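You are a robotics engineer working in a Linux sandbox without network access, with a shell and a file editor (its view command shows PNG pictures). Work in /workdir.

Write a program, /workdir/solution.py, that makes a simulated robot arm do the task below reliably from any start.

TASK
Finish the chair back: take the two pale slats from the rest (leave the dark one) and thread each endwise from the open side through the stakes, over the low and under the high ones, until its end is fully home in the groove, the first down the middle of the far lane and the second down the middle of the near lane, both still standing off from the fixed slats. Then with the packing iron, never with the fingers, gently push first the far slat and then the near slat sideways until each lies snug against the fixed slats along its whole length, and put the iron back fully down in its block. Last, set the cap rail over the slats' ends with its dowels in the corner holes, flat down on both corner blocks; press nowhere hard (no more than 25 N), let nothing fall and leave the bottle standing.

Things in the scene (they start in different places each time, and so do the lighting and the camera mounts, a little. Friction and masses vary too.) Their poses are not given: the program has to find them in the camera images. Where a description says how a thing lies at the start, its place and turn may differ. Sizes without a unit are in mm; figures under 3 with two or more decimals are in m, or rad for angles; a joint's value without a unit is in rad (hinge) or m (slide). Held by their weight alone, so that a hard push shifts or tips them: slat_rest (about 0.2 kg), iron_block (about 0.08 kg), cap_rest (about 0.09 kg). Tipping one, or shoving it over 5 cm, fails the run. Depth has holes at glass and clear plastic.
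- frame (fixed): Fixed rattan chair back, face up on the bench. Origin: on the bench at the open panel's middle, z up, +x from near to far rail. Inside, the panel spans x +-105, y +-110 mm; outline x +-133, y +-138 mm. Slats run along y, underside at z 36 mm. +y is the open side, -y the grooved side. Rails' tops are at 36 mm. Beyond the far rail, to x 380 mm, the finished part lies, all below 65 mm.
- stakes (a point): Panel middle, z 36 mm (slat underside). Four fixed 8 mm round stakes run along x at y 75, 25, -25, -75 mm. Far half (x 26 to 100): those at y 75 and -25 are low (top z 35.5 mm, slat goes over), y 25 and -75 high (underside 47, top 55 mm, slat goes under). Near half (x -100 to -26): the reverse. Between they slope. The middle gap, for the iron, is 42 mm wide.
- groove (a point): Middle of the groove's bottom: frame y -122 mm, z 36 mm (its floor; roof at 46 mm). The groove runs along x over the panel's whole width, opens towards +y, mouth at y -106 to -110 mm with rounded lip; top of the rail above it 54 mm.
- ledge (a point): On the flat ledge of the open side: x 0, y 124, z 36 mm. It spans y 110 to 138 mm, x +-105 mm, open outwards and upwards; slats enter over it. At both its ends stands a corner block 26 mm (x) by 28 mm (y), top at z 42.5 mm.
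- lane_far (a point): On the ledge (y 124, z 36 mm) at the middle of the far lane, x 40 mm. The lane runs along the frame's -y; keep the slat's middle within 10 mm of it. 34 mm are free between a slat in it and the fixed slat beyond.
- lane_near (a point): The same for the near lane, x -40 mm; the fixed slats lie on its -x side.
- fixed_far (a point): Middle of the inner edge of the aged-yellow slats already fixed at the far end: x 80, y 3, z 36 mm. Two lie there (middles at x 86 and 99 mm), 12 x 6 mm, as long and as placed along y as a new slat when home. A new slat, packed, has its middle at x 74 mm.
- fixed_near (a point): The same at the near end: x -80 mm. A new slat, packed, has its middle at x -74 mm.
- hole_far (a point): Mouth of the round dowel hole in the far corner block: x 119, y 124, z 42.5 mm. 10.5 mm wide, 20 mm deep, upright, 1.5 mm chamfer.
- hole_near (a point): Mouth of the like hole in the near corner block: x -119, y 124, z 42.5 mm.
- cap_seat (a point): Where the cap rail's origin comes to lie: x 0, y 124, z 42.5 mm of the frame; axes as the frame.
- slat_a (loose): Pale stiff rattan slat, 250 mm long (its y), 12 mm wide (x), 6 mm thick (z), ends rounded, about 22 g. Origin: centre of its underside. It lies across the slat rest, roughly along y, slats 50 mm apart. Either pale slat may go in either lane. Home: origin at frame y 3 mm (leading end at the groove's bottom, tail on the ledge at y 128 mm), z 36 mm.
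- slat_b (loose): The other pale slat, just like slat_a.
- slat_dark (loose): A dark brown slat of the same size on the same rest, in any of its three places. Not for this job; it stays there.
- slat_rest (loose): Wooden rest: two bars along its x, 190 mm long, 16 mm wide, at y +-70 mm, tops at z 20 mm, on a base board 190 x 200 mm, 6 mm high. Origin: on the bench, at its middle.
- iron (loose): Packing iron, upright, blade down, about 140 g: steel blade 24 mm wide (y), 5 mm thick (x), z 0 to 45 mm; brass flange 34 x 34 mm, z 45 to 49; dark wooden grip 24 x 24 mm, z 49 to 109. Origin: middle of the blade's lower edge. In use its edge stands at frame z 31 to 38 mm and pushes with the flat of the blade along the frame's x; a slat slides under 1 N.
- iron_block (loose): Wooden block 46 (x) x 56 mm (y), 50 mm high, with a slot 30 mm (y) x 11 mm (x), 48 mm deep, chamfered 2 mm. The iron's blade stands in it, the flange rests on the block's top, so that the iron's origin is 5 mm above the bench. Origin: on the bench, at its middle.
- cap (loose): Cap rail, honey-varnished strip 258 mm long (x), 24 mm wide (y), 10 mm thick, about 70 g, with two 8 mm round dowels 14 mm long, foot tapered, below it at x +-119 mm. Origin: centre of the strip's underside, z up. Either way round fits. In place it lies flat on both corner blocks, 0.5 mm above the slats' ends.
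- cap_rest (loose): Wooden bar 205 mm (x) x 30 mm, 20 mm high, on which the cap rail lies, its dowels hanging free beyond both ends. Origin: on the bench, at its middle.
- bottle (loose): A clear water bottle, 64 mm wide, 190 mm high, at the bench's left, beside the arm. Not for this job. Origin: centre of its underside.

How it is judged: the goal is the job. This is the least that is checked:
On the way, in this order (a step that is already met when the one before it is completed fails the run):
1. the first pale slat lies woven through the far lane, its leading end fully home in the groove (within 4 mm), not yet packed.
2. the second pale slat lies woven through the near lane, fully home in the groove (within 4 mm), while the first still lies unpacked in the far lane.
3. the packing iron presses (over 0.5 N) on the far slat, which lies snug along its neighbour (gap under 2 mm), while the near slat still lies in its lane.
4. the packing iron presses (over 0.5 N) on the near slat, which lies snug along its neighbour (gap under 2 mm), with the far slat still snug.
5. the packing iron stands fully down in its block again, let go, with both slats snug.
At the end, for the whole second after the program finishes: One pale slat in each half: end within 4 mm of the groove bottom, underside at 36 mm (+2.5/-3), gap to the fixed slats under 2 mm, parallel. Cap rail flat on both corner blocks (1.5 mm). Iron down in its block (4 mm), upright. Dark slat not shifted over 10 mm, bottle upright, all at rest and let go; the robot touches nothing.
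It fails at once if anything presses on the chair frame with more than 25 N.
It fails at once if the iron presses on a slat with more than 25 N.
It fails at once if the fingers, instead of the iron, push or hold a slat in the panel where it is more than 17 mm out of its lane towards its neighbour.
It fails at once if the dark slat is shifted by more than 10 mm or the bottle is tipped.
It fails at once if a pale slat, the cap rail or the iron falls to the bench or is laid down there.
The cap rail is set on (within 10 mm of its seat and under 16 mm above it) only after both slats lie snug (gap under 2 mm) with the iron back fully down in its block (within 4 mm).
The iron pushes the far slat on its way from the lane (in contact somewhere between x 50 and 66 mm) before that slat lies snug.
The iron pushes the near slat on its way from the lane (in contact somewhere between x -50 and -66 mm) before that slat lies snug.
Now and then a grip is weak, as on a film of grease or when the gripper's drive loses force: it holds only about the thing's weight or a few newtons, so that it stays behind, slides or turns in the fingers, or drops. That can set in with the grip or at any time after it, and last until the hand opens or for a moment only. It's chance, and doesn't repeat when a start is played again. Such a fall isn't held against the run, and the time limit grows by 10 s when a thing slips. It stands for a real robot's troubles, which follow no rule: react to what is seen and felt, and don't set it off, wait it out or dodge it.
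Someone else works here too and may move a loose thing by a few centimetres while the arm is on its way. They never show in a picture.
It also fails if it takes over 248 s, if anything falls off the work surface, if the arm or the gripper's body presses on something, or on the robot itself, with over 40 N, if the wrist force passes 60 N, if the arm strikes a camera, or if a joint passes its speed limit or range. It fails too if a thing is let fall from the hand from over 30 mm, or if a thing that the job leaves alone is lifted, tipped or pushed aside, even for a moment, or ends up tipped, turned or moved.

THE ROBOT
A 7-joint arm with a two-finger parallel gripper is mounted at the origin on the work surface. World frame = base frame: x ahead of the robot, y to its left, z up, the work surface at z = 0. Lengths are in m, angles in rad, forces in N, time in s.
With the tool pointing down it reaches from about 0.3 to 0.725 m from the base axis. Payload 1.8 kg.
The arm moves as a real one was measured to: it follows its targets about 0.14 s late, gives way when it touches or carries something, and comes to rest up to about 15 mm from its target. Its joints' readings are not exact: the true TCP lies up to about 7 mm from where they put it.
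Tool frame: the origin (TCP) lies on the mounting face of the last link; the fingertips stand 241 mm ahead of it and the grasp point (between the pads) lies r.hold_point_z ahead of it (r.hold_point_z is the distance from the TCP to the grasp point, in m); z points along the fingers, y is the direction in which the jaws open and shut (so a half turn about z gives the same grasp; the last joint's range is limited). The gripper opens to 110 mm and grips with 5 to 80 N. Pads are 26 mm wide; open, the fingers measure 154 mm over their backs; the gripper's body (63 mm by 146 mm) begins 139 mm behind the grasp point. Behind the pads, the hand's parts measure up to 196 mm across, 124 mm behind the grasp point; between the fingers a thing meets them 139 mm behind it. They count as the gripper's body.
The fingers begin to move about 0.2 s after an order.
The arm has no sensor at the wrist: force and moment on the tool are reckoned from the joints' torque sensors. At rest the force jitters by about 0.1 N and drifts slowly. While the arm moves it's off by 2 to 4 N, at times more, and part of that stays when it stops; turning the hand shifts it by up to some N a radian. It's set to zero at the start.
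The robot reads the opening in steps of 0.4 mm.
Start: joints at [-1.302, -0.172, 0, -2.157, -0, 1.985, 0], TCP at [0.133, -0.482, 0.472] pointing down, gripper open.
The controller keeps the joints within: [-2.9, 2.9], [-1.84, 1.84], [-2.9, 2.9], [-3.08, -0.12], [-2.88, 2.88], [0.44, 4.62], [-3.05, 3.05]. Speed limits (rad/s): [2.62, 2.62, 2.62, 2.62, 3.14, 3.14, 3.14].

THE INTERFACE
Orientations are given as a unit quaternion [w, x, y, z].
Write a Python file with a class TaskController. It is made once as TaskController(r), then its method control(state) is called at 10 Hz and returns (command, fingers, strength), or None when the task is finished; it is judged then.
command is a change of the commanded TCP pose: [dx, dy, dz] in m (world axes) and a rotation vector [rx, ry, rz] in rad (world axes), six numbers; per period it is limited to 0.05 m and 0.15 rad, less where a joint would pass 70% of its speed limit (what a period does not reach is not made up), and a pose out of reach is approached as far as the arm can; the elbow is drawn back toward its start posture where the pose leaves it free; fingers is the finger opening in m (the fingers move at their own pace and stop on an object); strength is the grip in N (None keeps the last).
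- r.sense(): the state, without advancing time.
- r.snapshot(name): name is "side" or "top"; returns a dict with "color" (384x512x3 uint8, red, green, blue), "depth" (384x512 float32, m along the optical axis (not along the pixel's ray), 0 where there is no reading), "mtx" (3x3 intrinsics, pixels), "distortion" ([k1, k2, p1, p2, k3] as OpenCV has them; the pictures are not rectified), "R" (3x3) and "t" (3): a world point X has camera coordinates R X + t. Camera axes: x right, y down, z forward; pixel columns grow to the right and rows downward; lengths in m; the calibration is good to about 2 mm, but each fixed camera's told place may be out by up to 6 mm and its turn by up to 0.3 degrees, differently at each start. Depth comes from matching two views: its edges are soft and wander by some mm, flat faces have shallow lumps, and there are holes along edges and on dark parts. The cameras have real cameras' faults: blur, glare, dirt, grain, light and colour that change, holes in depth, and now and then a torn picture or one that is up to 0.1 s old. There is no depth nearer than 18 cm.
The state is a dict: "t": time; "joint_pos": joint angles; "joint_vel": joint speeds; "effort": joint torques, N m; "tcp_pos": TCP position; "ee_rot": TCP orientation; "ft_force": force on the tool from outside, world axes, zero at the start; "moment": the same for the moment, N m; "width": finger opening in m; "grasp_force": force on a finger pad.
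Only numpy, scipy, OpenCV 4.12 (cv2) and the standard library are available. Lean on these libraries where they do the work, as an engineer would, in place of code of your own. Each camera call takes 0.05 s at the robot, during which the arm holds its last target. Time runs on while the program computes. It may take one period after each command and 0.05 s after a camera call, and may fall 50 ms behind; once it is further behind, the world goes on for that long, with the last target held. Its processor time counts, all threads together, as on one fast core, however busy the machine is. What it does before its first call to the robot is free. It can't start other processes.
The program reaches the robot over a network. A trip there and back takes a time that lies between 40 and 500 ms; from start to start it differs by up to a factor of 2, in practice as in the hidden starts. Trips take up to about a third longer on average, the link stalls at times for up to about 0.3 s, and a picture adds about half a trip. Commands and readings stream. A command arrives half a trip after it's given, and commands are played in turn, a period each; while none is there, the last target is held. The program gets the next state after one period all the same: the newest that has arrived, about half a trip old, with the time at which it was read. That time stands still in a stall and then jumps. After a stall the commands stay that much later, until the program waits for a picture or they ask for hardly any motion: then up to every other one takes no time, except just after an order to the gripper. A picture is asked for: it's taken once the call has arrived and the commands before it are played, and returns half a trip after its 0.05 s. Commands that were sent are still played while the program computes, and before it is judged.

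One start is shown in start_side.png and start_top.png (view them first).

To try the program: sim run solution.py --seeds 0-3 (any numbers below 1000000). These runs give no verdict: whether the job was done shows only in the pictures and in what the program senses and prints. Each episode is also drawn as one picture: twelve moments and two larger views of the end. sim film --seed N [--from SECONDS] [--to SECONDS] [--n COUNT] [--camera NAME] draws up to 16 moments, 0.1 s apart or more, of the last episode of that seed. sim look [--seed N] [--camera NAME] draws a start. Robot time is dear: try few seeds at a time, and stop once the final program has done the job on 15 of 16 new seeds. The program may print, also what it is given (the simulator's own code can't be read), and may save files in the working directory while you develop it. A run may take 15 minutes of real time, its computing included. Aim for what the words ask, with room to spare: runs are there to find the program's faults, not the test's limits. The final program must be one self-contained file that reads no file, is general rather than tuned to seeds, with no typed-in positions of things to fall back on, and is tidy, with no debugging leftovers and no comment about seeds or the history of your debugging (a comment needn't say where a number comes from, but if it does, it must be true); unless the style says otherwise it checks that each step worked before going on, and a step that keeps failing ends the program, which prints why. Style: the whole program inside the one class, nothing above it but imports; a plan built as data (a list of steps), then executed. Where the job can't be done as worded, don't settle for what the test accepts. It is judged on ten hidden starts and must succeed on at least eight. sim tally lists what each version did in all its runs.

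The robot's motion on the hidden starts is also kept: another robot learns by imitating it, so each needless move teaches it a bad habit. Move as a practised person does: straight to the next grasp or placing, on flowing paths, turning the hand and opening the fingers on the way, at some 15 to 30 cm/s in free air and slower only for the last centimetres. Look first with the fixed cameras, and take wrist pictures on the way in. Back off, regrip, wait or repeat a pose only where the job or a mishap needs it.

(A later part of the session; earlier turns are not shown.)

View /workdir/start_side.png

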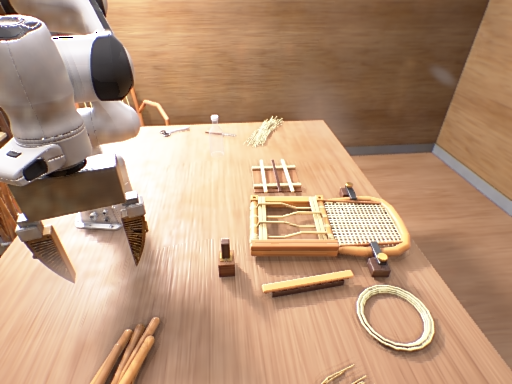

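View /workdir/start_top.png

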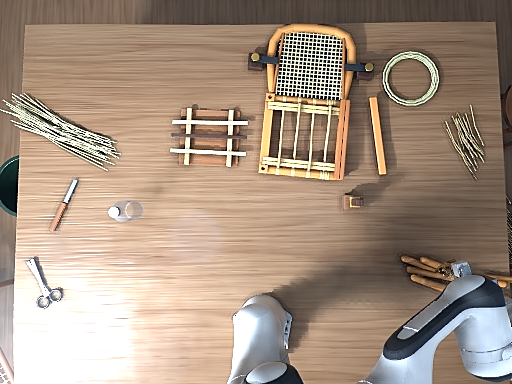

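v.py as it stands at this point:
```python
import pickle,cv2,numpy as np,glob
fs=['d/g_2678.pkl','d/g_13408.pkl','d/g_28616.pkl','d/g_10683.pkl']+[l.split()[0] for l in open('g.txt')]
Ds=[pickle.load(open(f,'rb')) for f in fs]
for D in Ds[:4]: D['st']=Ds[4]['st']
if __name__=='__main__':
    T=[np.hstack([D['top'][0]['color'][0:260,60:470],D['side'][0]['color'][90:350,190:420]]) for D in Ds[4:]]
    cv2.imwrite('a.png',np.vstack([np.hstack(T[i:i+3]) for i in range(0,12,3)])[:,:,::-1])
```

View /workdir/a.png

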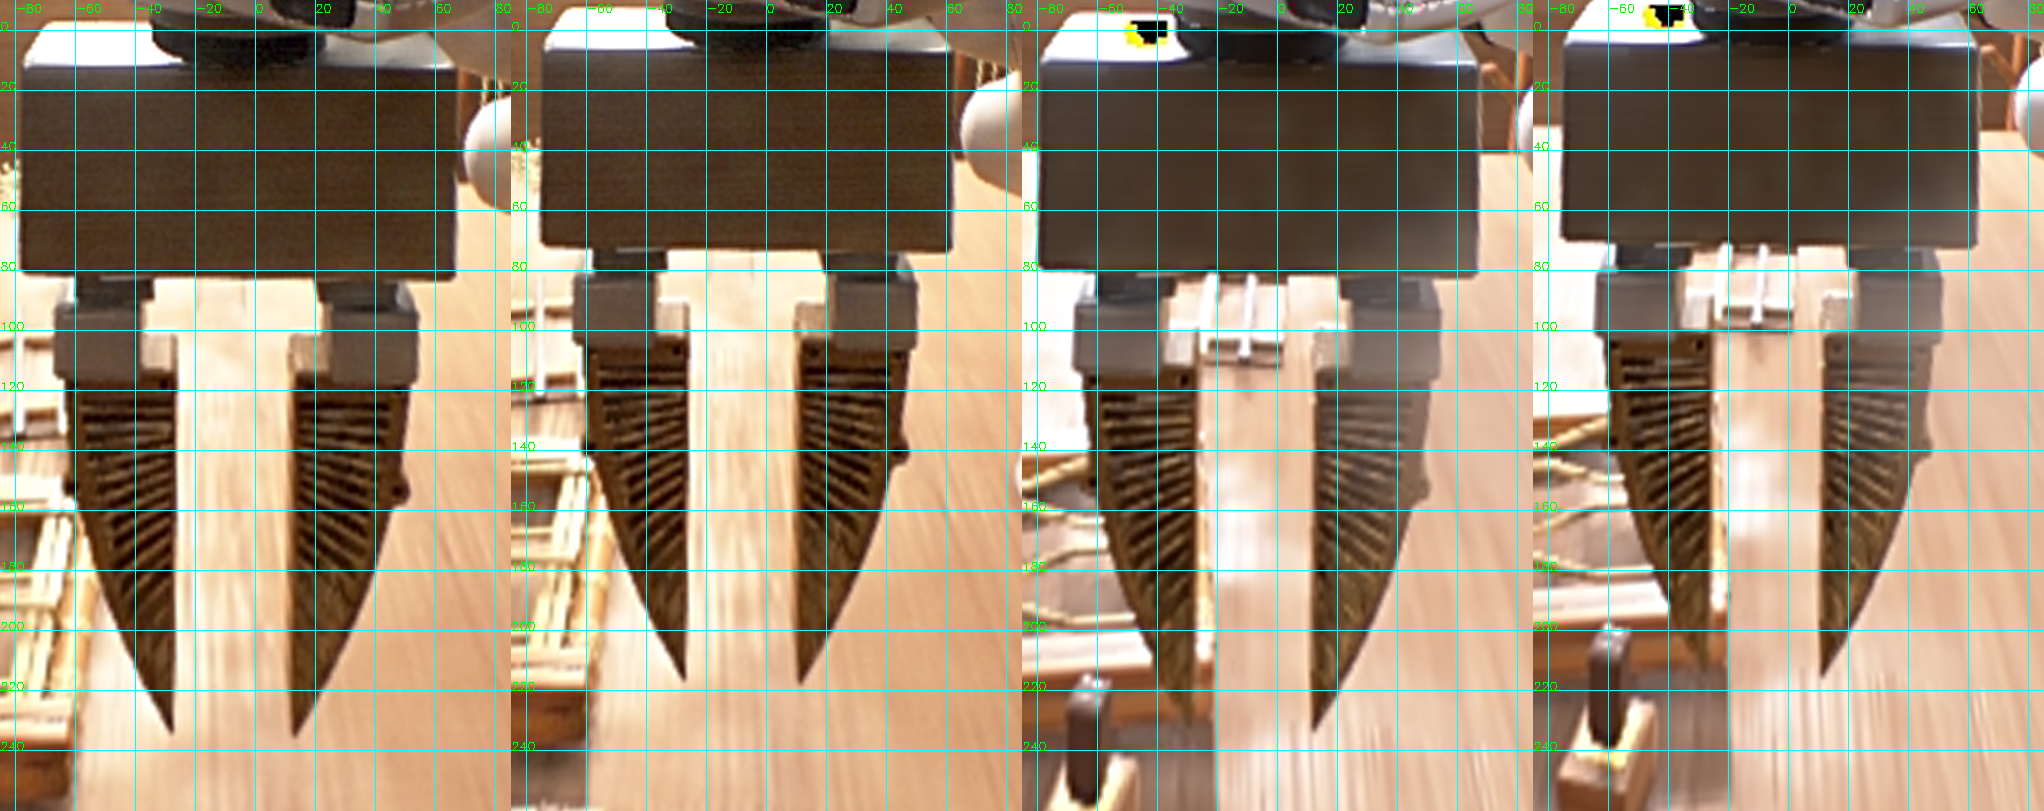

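```bash
cd /workdir; cat > p_vision.py <<'E'
    # ------------------------------------------------------------------ geometry

    @staticmethod
    def pose(x=0.0, y=0.0, z=0.0, yaw=0.0):
        c, s = np.cos(yaw), np.sin(yaw)
        return np.array([[c, -s, 0, x], [s, c, 0, y], [0, 0, 1, z], [0, 0, 0, 1.0]])

    @staticmethod
    def twist(d):
        """The pose given by a shift and a rotation vector."""
        T = np.eye(4)
        T[:3, :3], T[:3, 3] = Rotation.from_rotvec(d[3:]).as_matrix(), d[:3]
        return T

    @classmethod
    def moved(cls, T, d):
        """T shifted, and turned about its own origin, in world axes."""
        out = cls.twist(d) @ T
        out[:3, 3] = T[:3, 3] + d[:3]
        return out

    @staticmethod
    def between(A, B):
        """The d for which moved(A, d) is B."""
        return np.r_[B[:3, 3] - A[:3, 3], Rotation.from_matrix(B[:3, :3] @ A[:3, :3].T).as_rotvec()]

    @staticmethod
    def apply(T, points):
        return np.asarray(points) @ T[:3, :3].T + T[:3, 3]

    @staticmethod
    def yaw_of(T):
        return np.arctan2(T[1, 0], T[0, 0])

    def kinematics(self, q):
        """Pose and Jacobian of the TCP."""
        T, axes, origins = np.eye(4), [], []
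        for (a, d, s), angle in zip(self.LINKS, q):
            c, ct, st = 1 - abs(s), np.cos(angle), np.sin(angle)
            T = T @ np.array([[ct, -st, 0, a], [st * c, ct * c, -s, -s * d],
                              [st * s, ct * s, c, c * d], [0, 0, 0, 1]])
            axes.append(T[:3, 2])
            origins.append(T[:3, 3])
        return T, np.vstack([np.cross(axes, T[:3, 3] - origins).T, np.transpose(axes)])

    def tips(self, q=None):
        """Best estimate of the fingertips' true pose: x across the jaws, z up the fingers."""
        q = self.state["joint_pos"] if q is None else q
        return self.kinematics(q + self.joint_error)[0] @ self.TIPS

    def where(self, name):
        """World pose of a thing; a held thing is stored relative to the fingertips."""
        if name == "hand":
            return self.tips()
        return self.tips() @ self.T[name] if name == self.held else self.T[name]

    # ------------------------------------------------------------------ estimation
    # One Kalman filter holds both cameras' poses, the things' poses and the joints' offsets.

    def slot(self, name):
        i = 6 * self.BODIES.index(name)
        return slice(i, i + (7 if name == "hand" else 6))

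    def assume(self, name, T, sigma):
        """Start a body's estimate afresh; sigma is in the body's own axes."""
        s = self.slot(name)
        self.T[name] = T
        self.P[s, :] = self.P[:, s] = 0
        self.P[s, s] = np.diag(np.square(sigma))

    def rows(self, name, X, g):
        """How g . X changes with the filter's state, for world points X fixed to a body."""
        H = np.zeros((len(X), len(self.P)))
        if name != "hand":
            T = self.where(name)
            H[:, self.slot(name)] = np.c_[g @ T[:3, :3], np.cross(X - T[:3, 3], g) @ T[:3, :3]]
        if name in ("hand", self.held):
            T, J = self.kinematics(self.state["joint_pos"] + self.joint_error)
            H[:, self.slot("hand")] = np.c_[g, np.cross(X - T[:3, 3], g)] @ J
        return H

    def update(self, H, residual, sigma, rounds=4):
        """Kalman update that plays down outliers."""
        if not len(H):
            return
        PH, noise = self.P @ H.T, sigma ** 2 * np.ones(len(H))
        S = H @ PH
        for _ in range(rounds):
            factor = cho_factor(S + np.diag(noise))
            step = PH @ cho_solve(factor, residual)
            noise = sigma ** 2 * (1 + (2 * (residual - H @ step) / sigma) ** 2)
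        self.P = self.P - PH @ cho_solve(factor, PH.T)
        self.P = (self.P + self.P.T) / 2
        self.joint_error = self.joint_error + step[self.slot("hand")]
        for name in self.T:
            self.T[name] = self.T[name] @ self.twist(step[self.slot(name)])

    # ------------------------------------------------------------------ cameras

    def look(self):
        for camera in self.CAMERAS:
            view = self.views[camera] = self.r.snapshot(camera)
            view["image"] = view["color"].astype(np.float32)
            depth = np.where(view["depth"] > 0, view["depth"], 9).astype(np.float32)
            view["nearest"] = cv2.erode(cv2.medianBlur(depth, 3), np.ones((3, 3)))
            if camera not in self.rays:
                self.level(camera)
        self.heights = None
        self.state = self.r.sense()

    def level(self, camera):
        """Enter a camera in the filter; the bench's plane corrects its height and tilt."""
        view = self.views[camera]
        v, u = np.indices(view["depth"].shape, dtype=float)
        flat = cv2.undistortPoints(np.dstack([u, v]).reshape(-1, 1, 2), view["mtx"], view["distortion"])
        self.rays[camera] = np.dstack([flat.reshape(*u.shape, 2), np.ones(u.shape)])
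        T = np.eye(4)
        T[:3, :3], T[:3, 3] = view["R"], view["t"]
        self.assume(camera, inv(T), [.004] * 3 + [.003] * 3)
        X = self.cloud(camera)[::7]
        X = X[(abs(X[:, 2]) < .025) & (abs(X[:, 0] - .52) < .38) & (abs(X[:, 1]) < .6)]
        A, keep = np.c_[X[:, :2], np.ones(len(X))], np.ones(len(X), bool)
        for limit in (.012, .008, .008, .008):
            plane = np.linalg.lstsq(A[keep], X[keep, 2], rcond=None)[0]
            keep = abs(A @ plane - X[:, 2]) < limit
        X = np.array([[x, y, plane @ (x, y, 1)] for x in (.2, .9) for y in (-.6, .6)])
        self.update(self.rows(camera, X, np.tile(self.UP, (4, 1))), -X[:, 2], .001, rounds=1)

    def cloud(self, camera):
        depth = self.views[camera]["depth"]
        return self.apply(self.T[camera], self.rays[camera][depth > 0] * depth[depth > 0, None])

    def project(self, camera, X):
        """Pixels of world points, their derivatives by the points, and the points' depths."""
        view, T = self.views[camera], inv(self.T[camera])
        local = self.apply(T, X)
        uv, d = cv2.projectPoints(local.reshape(-1, 3), np.zeros(3), np.zeros(3), view["mtx"], view["distortion"])
        shape = local.shape[:-1]
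        return uv.reshape(*shape, 2), (d[:, 3:6] @ T[:3, :3]).reshape(*shape, 2, 3), local[..., 2]

    def colours(self, camera, uv):
        flat = uv.reshape(len(uv), -1, 2).astype(np.float32)
        out = cv2.remap(self.views[camera]["image"], flat, None, cv2.INTER_CUBIC, borderMode=cv2.BORDER_REPLICATE)
        return out.reshape(*uv.shape[:-1], 3)

    # ------------------------------------------------------------------ rough poses, from depth

    def height_map(self):
        """Heights over the bench from both cameras, and how well each cell is seen."""
        if self.heights is None:
            total, count = np.zeros((2, *self.GRID), np.float32)
            for camera, weight in (("top", 1.0), ("side", .5)):
                X = self.cloud(camera)
                X = X[(X[:, 2] > -.015) & (X[:, 2] < .135)]
                h = self.apply(inv(self.tips()), X)
                X = X[(h[:, 2] < -.008) | (abs(h[:, 1]) > .04) | (abs(h[:, 0]) > .08)]
                cell = np.rint((X[:, :2] - self.CORNER) / self.CELL).astype(int)
                inside = ((cell >= 0) & (cell < self.GRID)).all(1)
                i = np.ravel_multi_index(cell[inside].T, self.GRID)
                total += weight * np.bincount(i, X[inside, 2], total.size).reshape(self.GRID)
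                count += weight * np.bincount(i, None, total.size).reshape(self.GRID)
            total, count = (cv2.GaussianBlur(a, (0, 0), .6) for a in (total, count))
            self.heights = 1000 * total / (count + 1e-6), np.minimum(count / .15, 1)
        return self.heights

    def find(self, kind, yaws, near=None, radius=.07):
        """The pose at which a relief fits the height map best, and the misfit in mm."""
        parts = np.array(self.RELIEFS[kind], float)
        half = int(np.hypot(abs(parts[:, :2]).max(), abs(parts[:, 2:4]).max()) / 1000 / self.CELL) + 1
        height, seen = (np.pad(a, half) for a in self.height_map())
        low, high = np.zeros(2, int), np.array(self.GRID)
        if near is not None:
            centre = np.clip((near[:2, 3] - self.CORNER) / self.CELL, low, high)
            low, high = (np.clip(centre + s * radius / self.CELL, low, high).astype(int) for s in (-1, 1))
        height, seen = (a[low[0]:high[0] + 2 * half, low[1]:high[1] + 2 * half] for a in (height, seen))
        layers = np.dstack([seen * height ** 2 + (1 - seen) * self.UNSEEN ** 2, seen * height, seen])
        gx, gy = np.mgrid[-half:half + 1, -half:half + 1] * self.CELL * 1000
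        best = (None, np.inf)
        for yaw in yaws:
            x, y = np.cos(yaw) * gx + np.sin(yaw) * gy, np.cos(yaw) * gy - np.sin(yaw) * gx
            relief, mask = np.zeros((2, *gx.shape))
            for x0, x1, y0, y1, z in parts:
                cover = np.clip(np.minimum(np.minimum(x - x0, x1 - x), np.minimum(y - y0, y1 - y)) / 12 + .5, 0, 1)
                relief += cover * (z - relief)
                mask = np.maximum(mask, cover)
            kernel = np.dstack([mask, -2 * mask * relief, mask * relief ** 2]) / mask.sum()
            cost = cv2.matchTemplate(layers.astype(np.float32), kernel.astype(np.float32), cv2.TM_CCORR)
            value, _, (j, i), _ = cv2.minMaxLoc(cost)
            if value < best[1]:
                best = self.pose(*((low + (i, j)) * self.CELL + self.CORNER), 0, yaw), value
        return best[0], np.sqrt(max(best[1], 0))

    # ------------------------------------------------------------------ exact poses, from outlines

    @staticmethod
    def beam(a, b, u=(0, 0, 0), v=(0, 0, 0), tone=0, rounded=False, step=25):
        """Pieces of a bar from a to b with half-sections u and v, in mm; without u and v, of one edge.

        tone is +1 for a bar paler than what lies behind it, -1 for a darker one, 0 if unknown.
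        """
        a, b, u, v = np.array([a, b, u, v]) / 1000
        turn = np.arange(8) * np.pi / 4
        ring = np.c_[np.cos(turn), np.sin(turn)]
        section = (ring if rounded else ring.round()) @ [u, v]
        n = max(1, round(norm(b - a) * 1000 / step))
        return [(a + (b - a) * (i + .5) / n, (b - a) / n, section, side, tone, n)
                for i in range(n) for side in ((1, -1) if section.any() else (1,))]

    def box(self, centre, size, tone=0, step=25):
        half = np.diag(size) / 2
        return [piece for k in range(3) if size[k] > 8 for piece in
                self.beam(centre - half[k] * .9, centre + half[k] * .9, half[k - 1], half[k - 2], tone, step=step)]

    def outline(self, name):
        beam, box, out = self.beam, self.box, []
        if name == "frame":
            for s in (1, -1):
                for i, y in enumerate((75, 25, -25, -75)):
                    z = 51 if (i % 2 == 1) == (s == 1) else 31.5
                    out += beam((28 * s, y, z), (72 * s, y, z), (0, 4, 0), (0, 0, 4), 1, True)
                out += beam((80 * s, -95, 39), (80 * s, 105, 39), tone=s, step=50)
                out += beam((119 * s, 122, 42), (119 * s, 126, 42), (5.5, 0, 0), tone=-1)
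                out += beam((117 * s, 124, 42), (121 * s, 124, 42), (0, 5.5, 0), tone=-1)
                out += beam((133 * s, 112, 42.5), (133 * s, 136, 42.5))
                out += beam((133 * s, -134, 54), (133 * s, -112, 54))
            out += beam((-75, 110, 36), (75, 110, 36), step=40) + beam((-100, 138, 36), (100, 138, 36), step=40)
        elif name == "hand":
            out += beam((0, 0, 166), (0, 0, 228), (self.BODY[0], 0, 0), (0, self.BODY[1], 0))
            gap = self.state["width"] * 500
            for (z0, t0), (z1, t1) in zip(self.FINGER, self.FINGER[1:]):
                for s in (1, -1):
                    both = beam((s * (gap + t0), 0, z0), (s * (gap + t1), 0, z1), (0, 13, 0), tone=-1)
                    facing = np.sign(self.apply(inv(self.tips()), self.T["side"][:3, 3])[1])
                    out += [piece for piece in both if piece[3] == -s * facing]
        elif name == "rest":
            for y in (70, -70):
                out += beam((-90, y, 20), (90, y, 20), (0, 8, 0), tone=1, step=45)
        elif name == "iron":
            out += box((0, 0, 79), (24, 24, 60), -1, 15) + box((0, 0, 47), (34, 34, 4), 0, 15)
            out += box((0, 0, 22), (5, 24, 44), 0, 15) if self.held == name else box((0, 0, 20), (46, 56, 50), -1, 15)
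        elif name == "block":
            out += box((0, 0, 25), (46, 56, 50), -1, 15)
        elif name == "cap":
            out += box((0, 0, 5), (258, 24, 10), 0, 30)
        else:
            out += box((0, 0, 3), (12, 250, 6), -1 if name == "dark" else 1)
        return out

    def edges(self, name, camera, reach):
        """For each visible piece of a body's outline: filter rows, and edge strength across the piece."""
        centre, along, section, side, tone, count = map(np.array, zip(*self.outline(name)))
        T = self.where(name)
        X = self.apply(T, centre[:, None] + section)
        uv, slope, depth = self.project(camera, X)
        tangent = np.einsum("nij,nj->ni", slope[:, 0], along @ T[:3, :3].T)
        length = norm(tangent, axis=1) + 1e-9
        normal = tangent[:, ::-1] * (-1, 1) * (side / length)[:, None]
        rim = np.arange(len(X)), np.einsum("nki,ni->nk", uv, normal).argmax(1)
        X, uv, slope, depth = X[rim], uv[rim], slope[rim], depth[rim]
        nearest = ndimage.map_coordinates(self.views[camera]["nearest"], uv.T[::-1], order=0)
        visible = (length > .25 * norm(along, axis=1) * norm(slope[:, 0], axis=1)) & (nearest > depth - .07)
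        if name != "hand":
            visible &= ~self.behind_fingers(camera, X)
        offsets = np.arange(-reach, reach + .1, self.SUBPIXEL)
        samples = (uv[:, None, None] + offsets[:, None, None] * normal[:, None, None]
                   + np.linspace(-.42, .42, 7)[:, None] * tangent[:, None, None])
        profile = self.colours(camera, samples).mean(2)
        rise = ndimage.gaussian_filter1d(profile, .45 / self.SUBPIXEL, axis=1, order=1, mode="nearest") / self.SUBPIXEL
        strength = norm(rise, axis=2) * np.where(tone[:, None] * (rise @ (.2, .5, .3)) > 0, .1, 1)
        g = np.einsum("ni,nij->nj", normal, slope)
        own = np.c_[g @ T[:3, :3], np.cross(X - T[:3, 3], g) @ T[:3, :3]]
        H = self.rows(name, X, g) - self.rows(camera, X, g)
        strength /= strength + 4 + np.median(strength)
        return H[visible], own[visible], strength[visible], count[visible], np.c_[uv, normal][visible]

    def behind_fingers(self, camera, X):
        """Which of the points a finger hides from the camera."""
        ray = self.T[camera][:3, 3] - X
        ray /= norm(ray, axis=1, keepdims=True)
        h = self.apply(inv(self.tips()), X[:, None] + np.arange(0, .2, .004)[:, None] * ray[:, None])
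        out = abs(h[..., 0]) - self.state["width"] / 2
        back = np.interp(h[..., 2], *np.transpose(self.FINGER) / 1000)
        return ((h[..., 2] > -.003) & (abs(h[..., 1]) < .017) & (out > -.004) & (out < back + .004)).any(1)

    def match(self, name, cameras, span):
        """Search +-span (body axes) for the shift that lays the outline on most edges.

        Returns the shift, the share of the outline found, and filter rows, residuals and sigmas.
        """
        size = max(norm(piece[0]) for piece in self.outline(name))
        distance = min(norm(self.where(name)[:3, 3] - self.T[c][:3, 3]) for c in cameras)
        reach = np.ceil((norm(span[:3]) + size * max(span[3:])) * 320 / distance + 2)
        H, own, strength, count, _ = map(np.concatenate, zip(*[self.edges(name, c, reach) for c in cameras]))
        if len(H) < 4:
            return np.zeros(6), 0.0, (H[:0], np.zeros(0), np.zeros(0))
        peaks = strength * (strength == ndimage.maximum_filter1d(strength, 3, axis=1))
        peaks[:, [0, -1]] = 0
        bell = np.exp(-.5 * (np.arange(-8, 9) * self.SUBPIXEL / .7) ** 2)
        merit = np.max([b * np.roll(np.pad(peaks, ((0, 0), (8, 8))), k - 8, 1) for k, b in enumerate(bell)], 0)[:, 8:-8]
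        steps = np.ceil(np.array(span) * abs(own).max(0) / .7).astype(int)
        shifts = np.stack(np.meshgrid(*[np.linspace(-s, s, 2 * n + 1) for s, n in zip(span, steps)]), -1).reshape(-1, 6)
        index = np.clip(np.rint((shifts @ own.T + reach) / self.SUBPIXEL), 0, merit.shape[1] - 1).astype(int)
        every, weight = np.arange(len(H)), count ** -.35
        score = merit[every, index] @ weight / weight.sum()
        best = (score - .01 * ((shifts / (np.array(span) + 1e-9)) ** 2).sum(1)).argmax()
        away = (np.arange(merit.shape[1]) - index[best][:, None]) * self.SUBPIXEL
        near = peaks * np.exp(-.5 * (away / .9) ** 2)
        k = np.clip(near.argmax(1), 1, merit.shape[1] - 2)
        left, mid, right = (strength[every, k + d] for d in (-1, 0, 1))
        residual = (k + .5 * (right - left) / np.maximum(2 * mid - left - right, 1e-9)) * self.SUBPIXEL - reach
        good = near.max(1) > .2
        sigma = np.sqrt(.2 ** 2 + .15 ** 2 * count) / np.maximum(mid, .1)
        return shifts[best], score[best], (H[good], residual[good], sigma[good])

    def fit(self, name, guesses, span, sigma):
        """Fit a body's outline from the best of some rough poses; returns the share of it found."""
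        tried = []
        for guess in guesses:
            self.T[name] = guess
            shift, score, _ = self.match(name, self.CAMERAS, span)
            tried.append((score, guess @ self.twist(shift)))
        self.assume(name, max(tried, key=lambda t: t[0])[1], sigma)
        _, score, measured = self.match(name, self.CAMERAS, np.minimum(span, [.002] * 3 + [.01] * 3))
        if score > self.FOUND:
            self.update(*measured)
        return score

    # ------------------------------------------------------------------ the things

    def see_hand(self):
        _, score, measured = self.match("hand", ["side"], (.012, 0, .012, 0, 0, 0))
        if score > self.FOUND:
            self.update(*measured)
        return score

    def see_frame(self):
        rough, _ = self.find("frame", np.radians(np.arange(-24, 25, 6)))
        rough, _ = self.find("frame", self.yaw_of(rough) + np.radians(np.arange(-4, 5)), rough, .02)
        self.T["frame"] = rough
        shift, _, _ = self.match("frame", ["top"], (.012, .012, 0, 0, 0, .04))
        self.assume("frame", rough @ self.twist(shift), (.03, .03, 0, 0, 0, .1))
        matches = [self.match("frame", [c], (.016, .016, 0, 0, 0, .02)) for c in self.CAMERAS]
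        score = min(m[1] for m in matches)
        if score > self.FOUND:
            self.update(*map(np.concatenate, zip(*[m[2] for m in matches])))
        return score

    def see_rest(self):
        """Find the slat rest and its three slats, and tell the dark one from the pale ones."""
        rough, _ = self.find("rest", np.radians(np.arange(-48, 49, 6)))
        rough, _ = self.find("rest", self.yaw_of(rough) + np.radians(np.arange(-4, 5)), rough, .02)
        places = [rough @ self.pose(x, 0, .02) for x in (.05, 0, -.05)]
        span, paleness = (.009, .02, 0, 0, 0, .07), []
        for place in places:
            self.T["dark"] = self.T["far"] = place
            paleness.append(self.match("far", self.CAMERAS, span)[1] - self.match("dark", self.CAMERAS, span)[1])
        names = ["far", "near"]
        names.insert(int(np.argmin(paleness)), "dark")
        scores = [self.fit(name, [place], span, self.LYING) for name, place in zip(names, places)]
        self.fit("rest", [rough], (0, .008, 0, 0, 0, .04), (.003, .004, 0, 0, 0, .03))
        self.paleness = paleness, scores
        return min(scores)

    def see_iron(self, near=None):
        rough, _ = self.find("iron", np.radians([-60, 0, 60]), near)
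        guesses = [self.pose(*rough[:2, 3], .005, yaw) for yaw in np.radians(np.arange(-80, 90, 20))]
        return self.fit("iron", guesses, (.01, .01, 0, 0, 0, .17), self.LYING)

    def see_cap(self, near=None):
        rough, _ = self.find("cap", np.radians(np.arange(-90, 90, 6)), near)
        rough, _ = self.find("cap", self.yaw_of(rough) + np.radians(np.arange(-4, 5)), rough, .02)
        return self.fit("cap", [rough @ self.pose(z=.02)], (.014, .01, 0, 0, 0, .06), self.LYING)
E
cat > p_head.py <<'E'
import cv2
import numpy as np
from numpy.linalg import inv, norm
from scipy import ndimage
from scipy.linalg import cho_factor, cho_solve
from scipy.optimize import brentq
from scipy.spatial.transform import Rotation


class TaskController:
    """Weaves two slats into a chair back, packs them with the iron and sets the cap rail on."""

    # The arm: modified Denavit-Hartenberg rows (a, d, sin alpha), and the fingertips seen from the TCP.
    LINKS = ((0, .333, 0), (0, 0, -1), (0, .316, 1), (.0825, 0, 1), (-.0825, .384, -1), (0, 0, 1), (.088, .107, 1))
    TIPS = np.array([[0, -1, 0, 0], [-1, 0, 0, 0], [0, 0, -1, .241], [0, 0, 0, 1]])
    # Its servo, fitted to recorded joint torques: springs and dampers at the joints and at the TCP, dry friction.
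    JOINT_SPRING, TOOL_SPRING = np.diag([40, 30, 50, 25, 35, 25, 10]), np.diag([400] * 3 + [15] * 3)
    JOINT_DAMPER, TOOL_DAMPER = np.diag([4, 6, 5, 5, 3, 2, 1]), np.diag([37] * 3 + [2] * 3)
    FRICTION = np.array([1.13, 1.4, .5, .97, .86, .35, .39])
    # The hand's outline in mm: half sizes of its body; a finger's thickness by height above its tip.
    BODY = (70, 30)
    FINGER = ((4, 2.5), (20, 11), (40, 20.5), (58, 27), (74, 32))

    UP = np.array([0, 0, 1.0])
    CAMERAS = ("top", "side")
    BODIES = CAMERAS + ("frame", "rest", "far", "near", "dark", "iron", "block", "cap", "hand")
    LYING = (.01, .01, .0002, .001, .001, .1)   # uncertainty of a thing at rest before it is measured
    FOUND = .3                                  # share of an outline that has to show
    SUBPIXEL = .25

    # The height map's grid, and the things' reliefs as rectangles (x0, x1, y0, y1, height) in mm.
    CORNER, CELL, GRID = np.array([.25, -.62]), .004, (140, 310)
    UNSEEN = 12                                 # misfit counted for a cell without depth
    RELIEFS = {
        "frame": [(-150, 133, -150, 150, 0), (-133, 133, -138, 138, 37), (-80, 80, -110, 110, 5),
                  (-133, 133, -138, -108, 54)],
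        "rest": [(-115, 115, -140, 140, 0), (-95, 95, -100, 100, 6), (-95, 95, 62, 78, 20), (-95, 95, -78, -62, 20),
                 (-56, -44, -125, 125, 24), (-6, 6, -125, 125, 24), (44, 56, -125, 125, 24)],
        "iron": [(-36, 36, -41, 41, 0), (-23, 23, -28, 28, 48), (-12, 12, -12, 12, 105)],
        "block": [(-36, 36, -41, 41, 0), (-23, 23, -28, 28, 46)],
        "cap": [(-150, 150, -30, 30, 0), (-129, 129, -13, 13, 30)],
    }

E
cat > tv.py <<'E'
import os;os.environ['OPENBLAS_NUM_THREADS']='1'
from v import *
import time,sys
np.set_printoptions(precision=2,suppress=True,linewidth=200)
exec(open('p_head.py').read()+open('p_vision.py').read())
class R:
    def __init__(s,D,k=0):s.D=D;s.k=k
    def snapshot(s,c):return dict(s.D[c][s.k])
    def sense(s):return s.D['st']
def new(r):
    c=TaskController.__new__(TaskController);c.r=r;c.state=r.sense();c.T={};c.views={};c.rays={};c.held=None;c.joint_error=np.zeros(7)
    c.P=np.zeros((6*len(c.BODIES)+1,)*2);c.P[-7:,-7:]=np.eye(7)*.003**2
    return c
def draw(c,cam,names,k=4,size=(150,300),at=None):
    pts=np.vstack([c.edges(n,cam,2)[4] for n in names]+[np.zeros((0,4))])
    ce=c.project(cam,(c.where(names[0])[:3,3] if at is None else at)[None])[0][0];o=np.round(ce-np.array(size[::-1])/2)
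    im=cv2.warpAffine(c.views[cam]['color'][:,:,::-1].copy(),np.array([[k,0,-o[0]*k],[0,k,-o[1]*k]]),(size[1]*k,size[0]*k),flags=cv2.INTER_CUBIC)
    for u,v,a,b in pts:
        p=(np.array([u,v])-o)*k;t=np.array([-b,a])*k*.8
        cv2.line(im,tuple(((p-t)*16).astype(int)),tuple(((p+t)*16).astype(int)),(255,0,0),1,cv2.LINE_AA,4)
    return im
if __name__=='__main__':
  ims=[]
  for i,D in enumerate(Ds):
   for k in (0,1):
    t0=time.process_time();c=new(R(D,k));c.look()
    sc=np.array([c.see_frame(),c.see_rest(),c.see_iron(),c.see_cap(),c.see_hand()])
    F=inv(c.T['frame'])
    print(i,'%.1fs'%(time.process_time()-t0),sc,np.array(c.paleness[0]),*[np.r_[T[:2,3]*1e3,np.degrees(c.yaw_of(T))].round(1) for T in [c.T['frame']]+[F@c.T[n] for n in('far','near','iron','cap')]])
   N=['frame','rest','far','near','dark','iron','cap']
   ims.append(np.hstack([draw(c,'top',N,size=(125,340)),draw(c,'side',N,3,size=(167,160))[:500]]))
  for j in range(4):cv2.imwrite(f'o{j}.png',np.vstack(ims[4*j:4*j+4]))
E
python3 tv.py
```

View /workdir/o2.png

```text
0 0.9s [0.71 0.47 0.6  0.54 0.74] [0.28 0.31 0.04] [ 582.6 -128.4   -6.2] [-59.9 309.1  -1.9] [-110.   303.2   -1.3] [ -25.3 -348.4  -10.7] [  25.4 -234.6  -13. ]
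0 0.9s [0.71 0.47 0.6  0.56 0.79] [0.27 0.31 0.04] [ 582.6 -128.1   -6.2] [-60.1 309.1  -1.9] [-110.1  303.2   -1.3] [ -25.3 -348.3  -10.3] [  24.8 -235.7  -14.5]
1 0.9s [0.71 0.51 0.52 0.53 0.79] [ 0.05 -0.06  0.14] [ 545.3 -101.4    5.8] [110.9 408.5 -16.8] [ 15.2 432.8 -17.6] [-144.4 -402.6  -15.3] [ -67.4 -283.1   -3.8]
1 0.9s [0.7  0.52 0.45 0.53 0.77] [ 0.04 -0.09  0.14] [ 545.3 -101.5    5.8] [110.9 408.5 -16.9] [ 15.3 432.3 -17.3] [-147.7 -414.9  -14. ] [ -67.6 -283.    -4. ]
2 0.9s [0.64 0.5  0.51 0.53 0.78] [ 0.24  0.31 -0.  ] [537.6 -79.8  -5.2] [-98.1 398.6   9.6] [-149.4  389.6    7.9] [ -48.6 -219.1   23.6] [  85.5 -303.5    7.5]
2 0.8s [0.66 0.48 0.5  0.54 0.79] [0.22 0.3  0.02] [537.7 -80.3  -5.2] [-98.1 398.6   9.7] [-149.4  389.6    7.9] [ -48.7 -218.9   22.2] [  84.3 -303.3    7.4]
3 0.9s [0.67 0.56 0.52 0.56 0.75] [ 0.31 -0.05  0.26] [ 590.1 -109.1    1.2] [ 40.6 334.1  -8.4] [-57.5 344.4  -9.9] [-129.5 -284.    13.4] [ -24.  -207.5    0.7]
3 0.9s [0.66 0.55 0.49 0.53 0.77] [ 0.31 -0.05  0.27] [ 590.6 -109.1    1.3] [ 41.1 334.   -8.5] [-57.  344.5 -10. ] [-133.  -298.   -91.9] [ -23.4 -207.4   -0.3]
4 0.9s [0.65 0.48 0.36 0.56 0.78] [0.06 0.28 0.3 ] [543.9 -66.5  -5.1] [-73.3 384.3 -12.9] [-120.7  392.1  -13.3] [-300.9  372.7   80.9] [ -74.2 -201.2    6.5]
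4 0.9s [0.64 0.48 0.4  0.59 0.71] [0.09 0.29 0.3 ] [543.8 -65.9  -5.1] [-72.8 384.2 -13. ] [-120.1  392.7  -13.4] [-314.5  405.4    1.4] [ -74.5 -201.7    6.6]
5 0.9s [0.63 0.53 0.55 0.57 0.82] [-0.09  0.31  0.32] [ 529.7 -136.8   -2.8] [ 59.  307.2 -21.5] [ 11.8 327.6 -23.5] [ -63.8 -284.8   -4.8] [ -85.4 -209.6   -8.4]
5 0.8s [0.62 0.53 0.59 0.56 0.84] [-0.1   0.32  0.32] [ 529.6 -136.6   -2.9] [ 59.  307.3 -21.4] [ 11.6 327.5 -23.4] [ -63.5 -284.7   -5.4] [ -85.2 -209.8   -8.4]
6 0.8s [0.73 0.6  0.45 0.6  0.74] [ 0.29  0.3  -0.14] [555.8 -75.6  -1.4] [ 32.1 339.4   0.8] [-18.  347.7   0.9] [ -99.4 -338.4   86.4] [   4.9 -233.7    0.5]
6 0.8s [0.73 0.62 0.49 0.6  0.76] [ 0.33  0.29 -0.14] [556.1 -75.5  -1.4] [ 32.4 339.4   0.8] [-17.7 347.6   0.9] [ -98.6 -338.5   82. ] [   2.3 -234.     0.6]
7 0.9s [0.68 0.46 0.6  0.56 0.83] [0.28 0.01 0.27] [ 535.4 -143.8   -3.4] [ 34.2 306.6  -9.1] [-65.7 319.5 -10.1] [-108.4 -352.8   -5.2] [  42.6 -208.2    6.2]
7 0.8s [0.67 0.46 0.59 0.55 0.82] [0.28 0.01 0.27] [ 535.2 -144.    -3.4] [ 34.2 306.5  -9.1] [-65.7 319.5 -10.1] [-108.2 -352.6   -5.3] [  43.  -208.3    6.3]
8 0.8s [0.71 0.58 0.51 0.53 0.81] [ 0.31 -0.07  0.23] [587.9 -44.6   3.1] [-31.1 296.6  -3. ] [-131.5  300.8   -3.5] [-131.9 -459.3  -18.9] [ -29.9 -208.9  -16. ]
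8 0.9s [0.72 0.57 0.52 0.55 0.84] [ 0.31 -0.07  0.24] [588.2 -45.1   3.1] [-31.2 296.8  -3. ] [-131.5  300.6   -3.6] [-132.1 -459.5  -18.8] [ -29.5 -208.1  -15.4]
9 0.9s [0.62 0.49 0.5  0.53 0.81] [0.28 0.24 0.04] [567.8 -71.5   3.4] [ 89.4 356.2   3.2] [ 38.1 353.    5.6] [-107.  -387.8   44.6] [-100.8 -286.6  -22.1]
9 0.9s [0.61 0.48 0.38 0.51 0.78] [0.29 0.23 0.04] [567.5 -71.6   3.4] [ 89.1 355.9   3.3] [ 38.  352.4   5.6] [-144.4  631.1  -79.1] [ -99.5 -286.8  -22.6]
10 0.9s [0.67 0.52 0.5  0.54 0.79] [ 0.28 -0.02  0.33] [ 569.8 -133.1   -4.4] [-36.4 459.4  19.7] [-130.7  431.1   17.6] [ -55.9 -373.1    7.4] [ -23.6 -291.1   -8.7]
10 0.8s [0.68 0.47 0.51 0.54 0.78] [0.28 0.01 0.35] [ 569.4 -133.    -4.3] [-35.9 459.4  19.6] [-130.2  431.2   17.5] [ -56.2 -372.6    8.7] [ -24.  -290.9   -8.7]
11 0.7s [0.56 0.5  0.34 0.53 0.73] [0.24 0.18 0.03] [565.8 -62.9  -6.2] [-31.  377.    0.3] [-80.7 373.4   1.1] [-299.6  532.1    8.2] [ -25.6 -236.5    9.4]
11 0.7s [0.56 0.47 0.49 0.54 0.75] [0.23 0.28 0.05] [566.  -63.1  -5.9] [-29.4 378.3   0.2] [-79.2 375.1   0.9] [ -84.6 -386.7  -78.3] [ -26.4 -236.4   11.3]
12 0.7s [0.72 0.62 0.53 0.52 0.73] [-0.12  0.34  0.31] [542.5   1.7  -3.8] [-52.4 321.8  17.6] [-98.9 314.2  17.9] [  -1.7 -412.1  -22.5] [ -32.8 -263.   -10.9]
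12 0.7s [0.73 0.63 0.33 0.5  0.78] [-0.1   0.28  0.32] [542.6   1.6  -3.9] [-52.7 322.1  17.6] [-99.2 314.4  17.9] [-285.3  306.2   55.8] [ -32.3 -255.8  -11.3]
13 0.7s [0.71 0.59 0.33 0.53 0.73] [ 0.3   0.27 -0.1 ] [564.3 -95.8  -2.8] [-53.1 304.1  -4.4] [-104.4  311.9   -3. ] [-254.8  565.8  -62.3] [   0.5 -340.6    8.5]
13 0.7s [0.71 0.57 0.36 0.54 0.72] [ 0.3   0.27 -0.11] [564.3 -95.5  -2.8] [-53.1 304.   -4.4] [-104.4  312.3   -3.1] [-254.8  552.7  -30.9] [   0.5 -339.1    8.2]
14 0.7s [0.61 0.53 0.36 0.63 0.82] [ 0.27 -0.01  0.21] [570.7 -72.6   5. ] [ 40.6 341.6  -2.8] [-59.  345.9  -4.5] [-198.2  609.   -17.7] [ -55.4 -221.2    1.1]
14 0.7s [0.61 0.53 0.56 0.6  0.87] [ 0.25 -0.    0.23] [570.8 -72.3   4.9] [ 40.5 341.7  -2.9] [-59.1 345.9  -4.5] [-112.  -324.1    3.4] [ -55.6 -220.9    1.2]
15 0.7s [0.68 0.62 0.57 0.54 0.78] [ 0.3  -0.13  0.21] [ 556.4 -105.    -5.5] [ 77.2 373.4  -4. ] [-21.3 391.2  -4.1] [  47.2 -321.2   30.1] [ -21.5 -204.    -1.8]
15 0.7s [0.68 0.61 0.58 0.56 0.78] [ 0.3  -0.12  0.24] [ 556.4 -105.1   -5.4] [ 77.2 373.4  -4. ] [-21.3 391.2  -4.1] [  47.2 -321.3   30.1] [ -21.  -202.7   -1.4]
```

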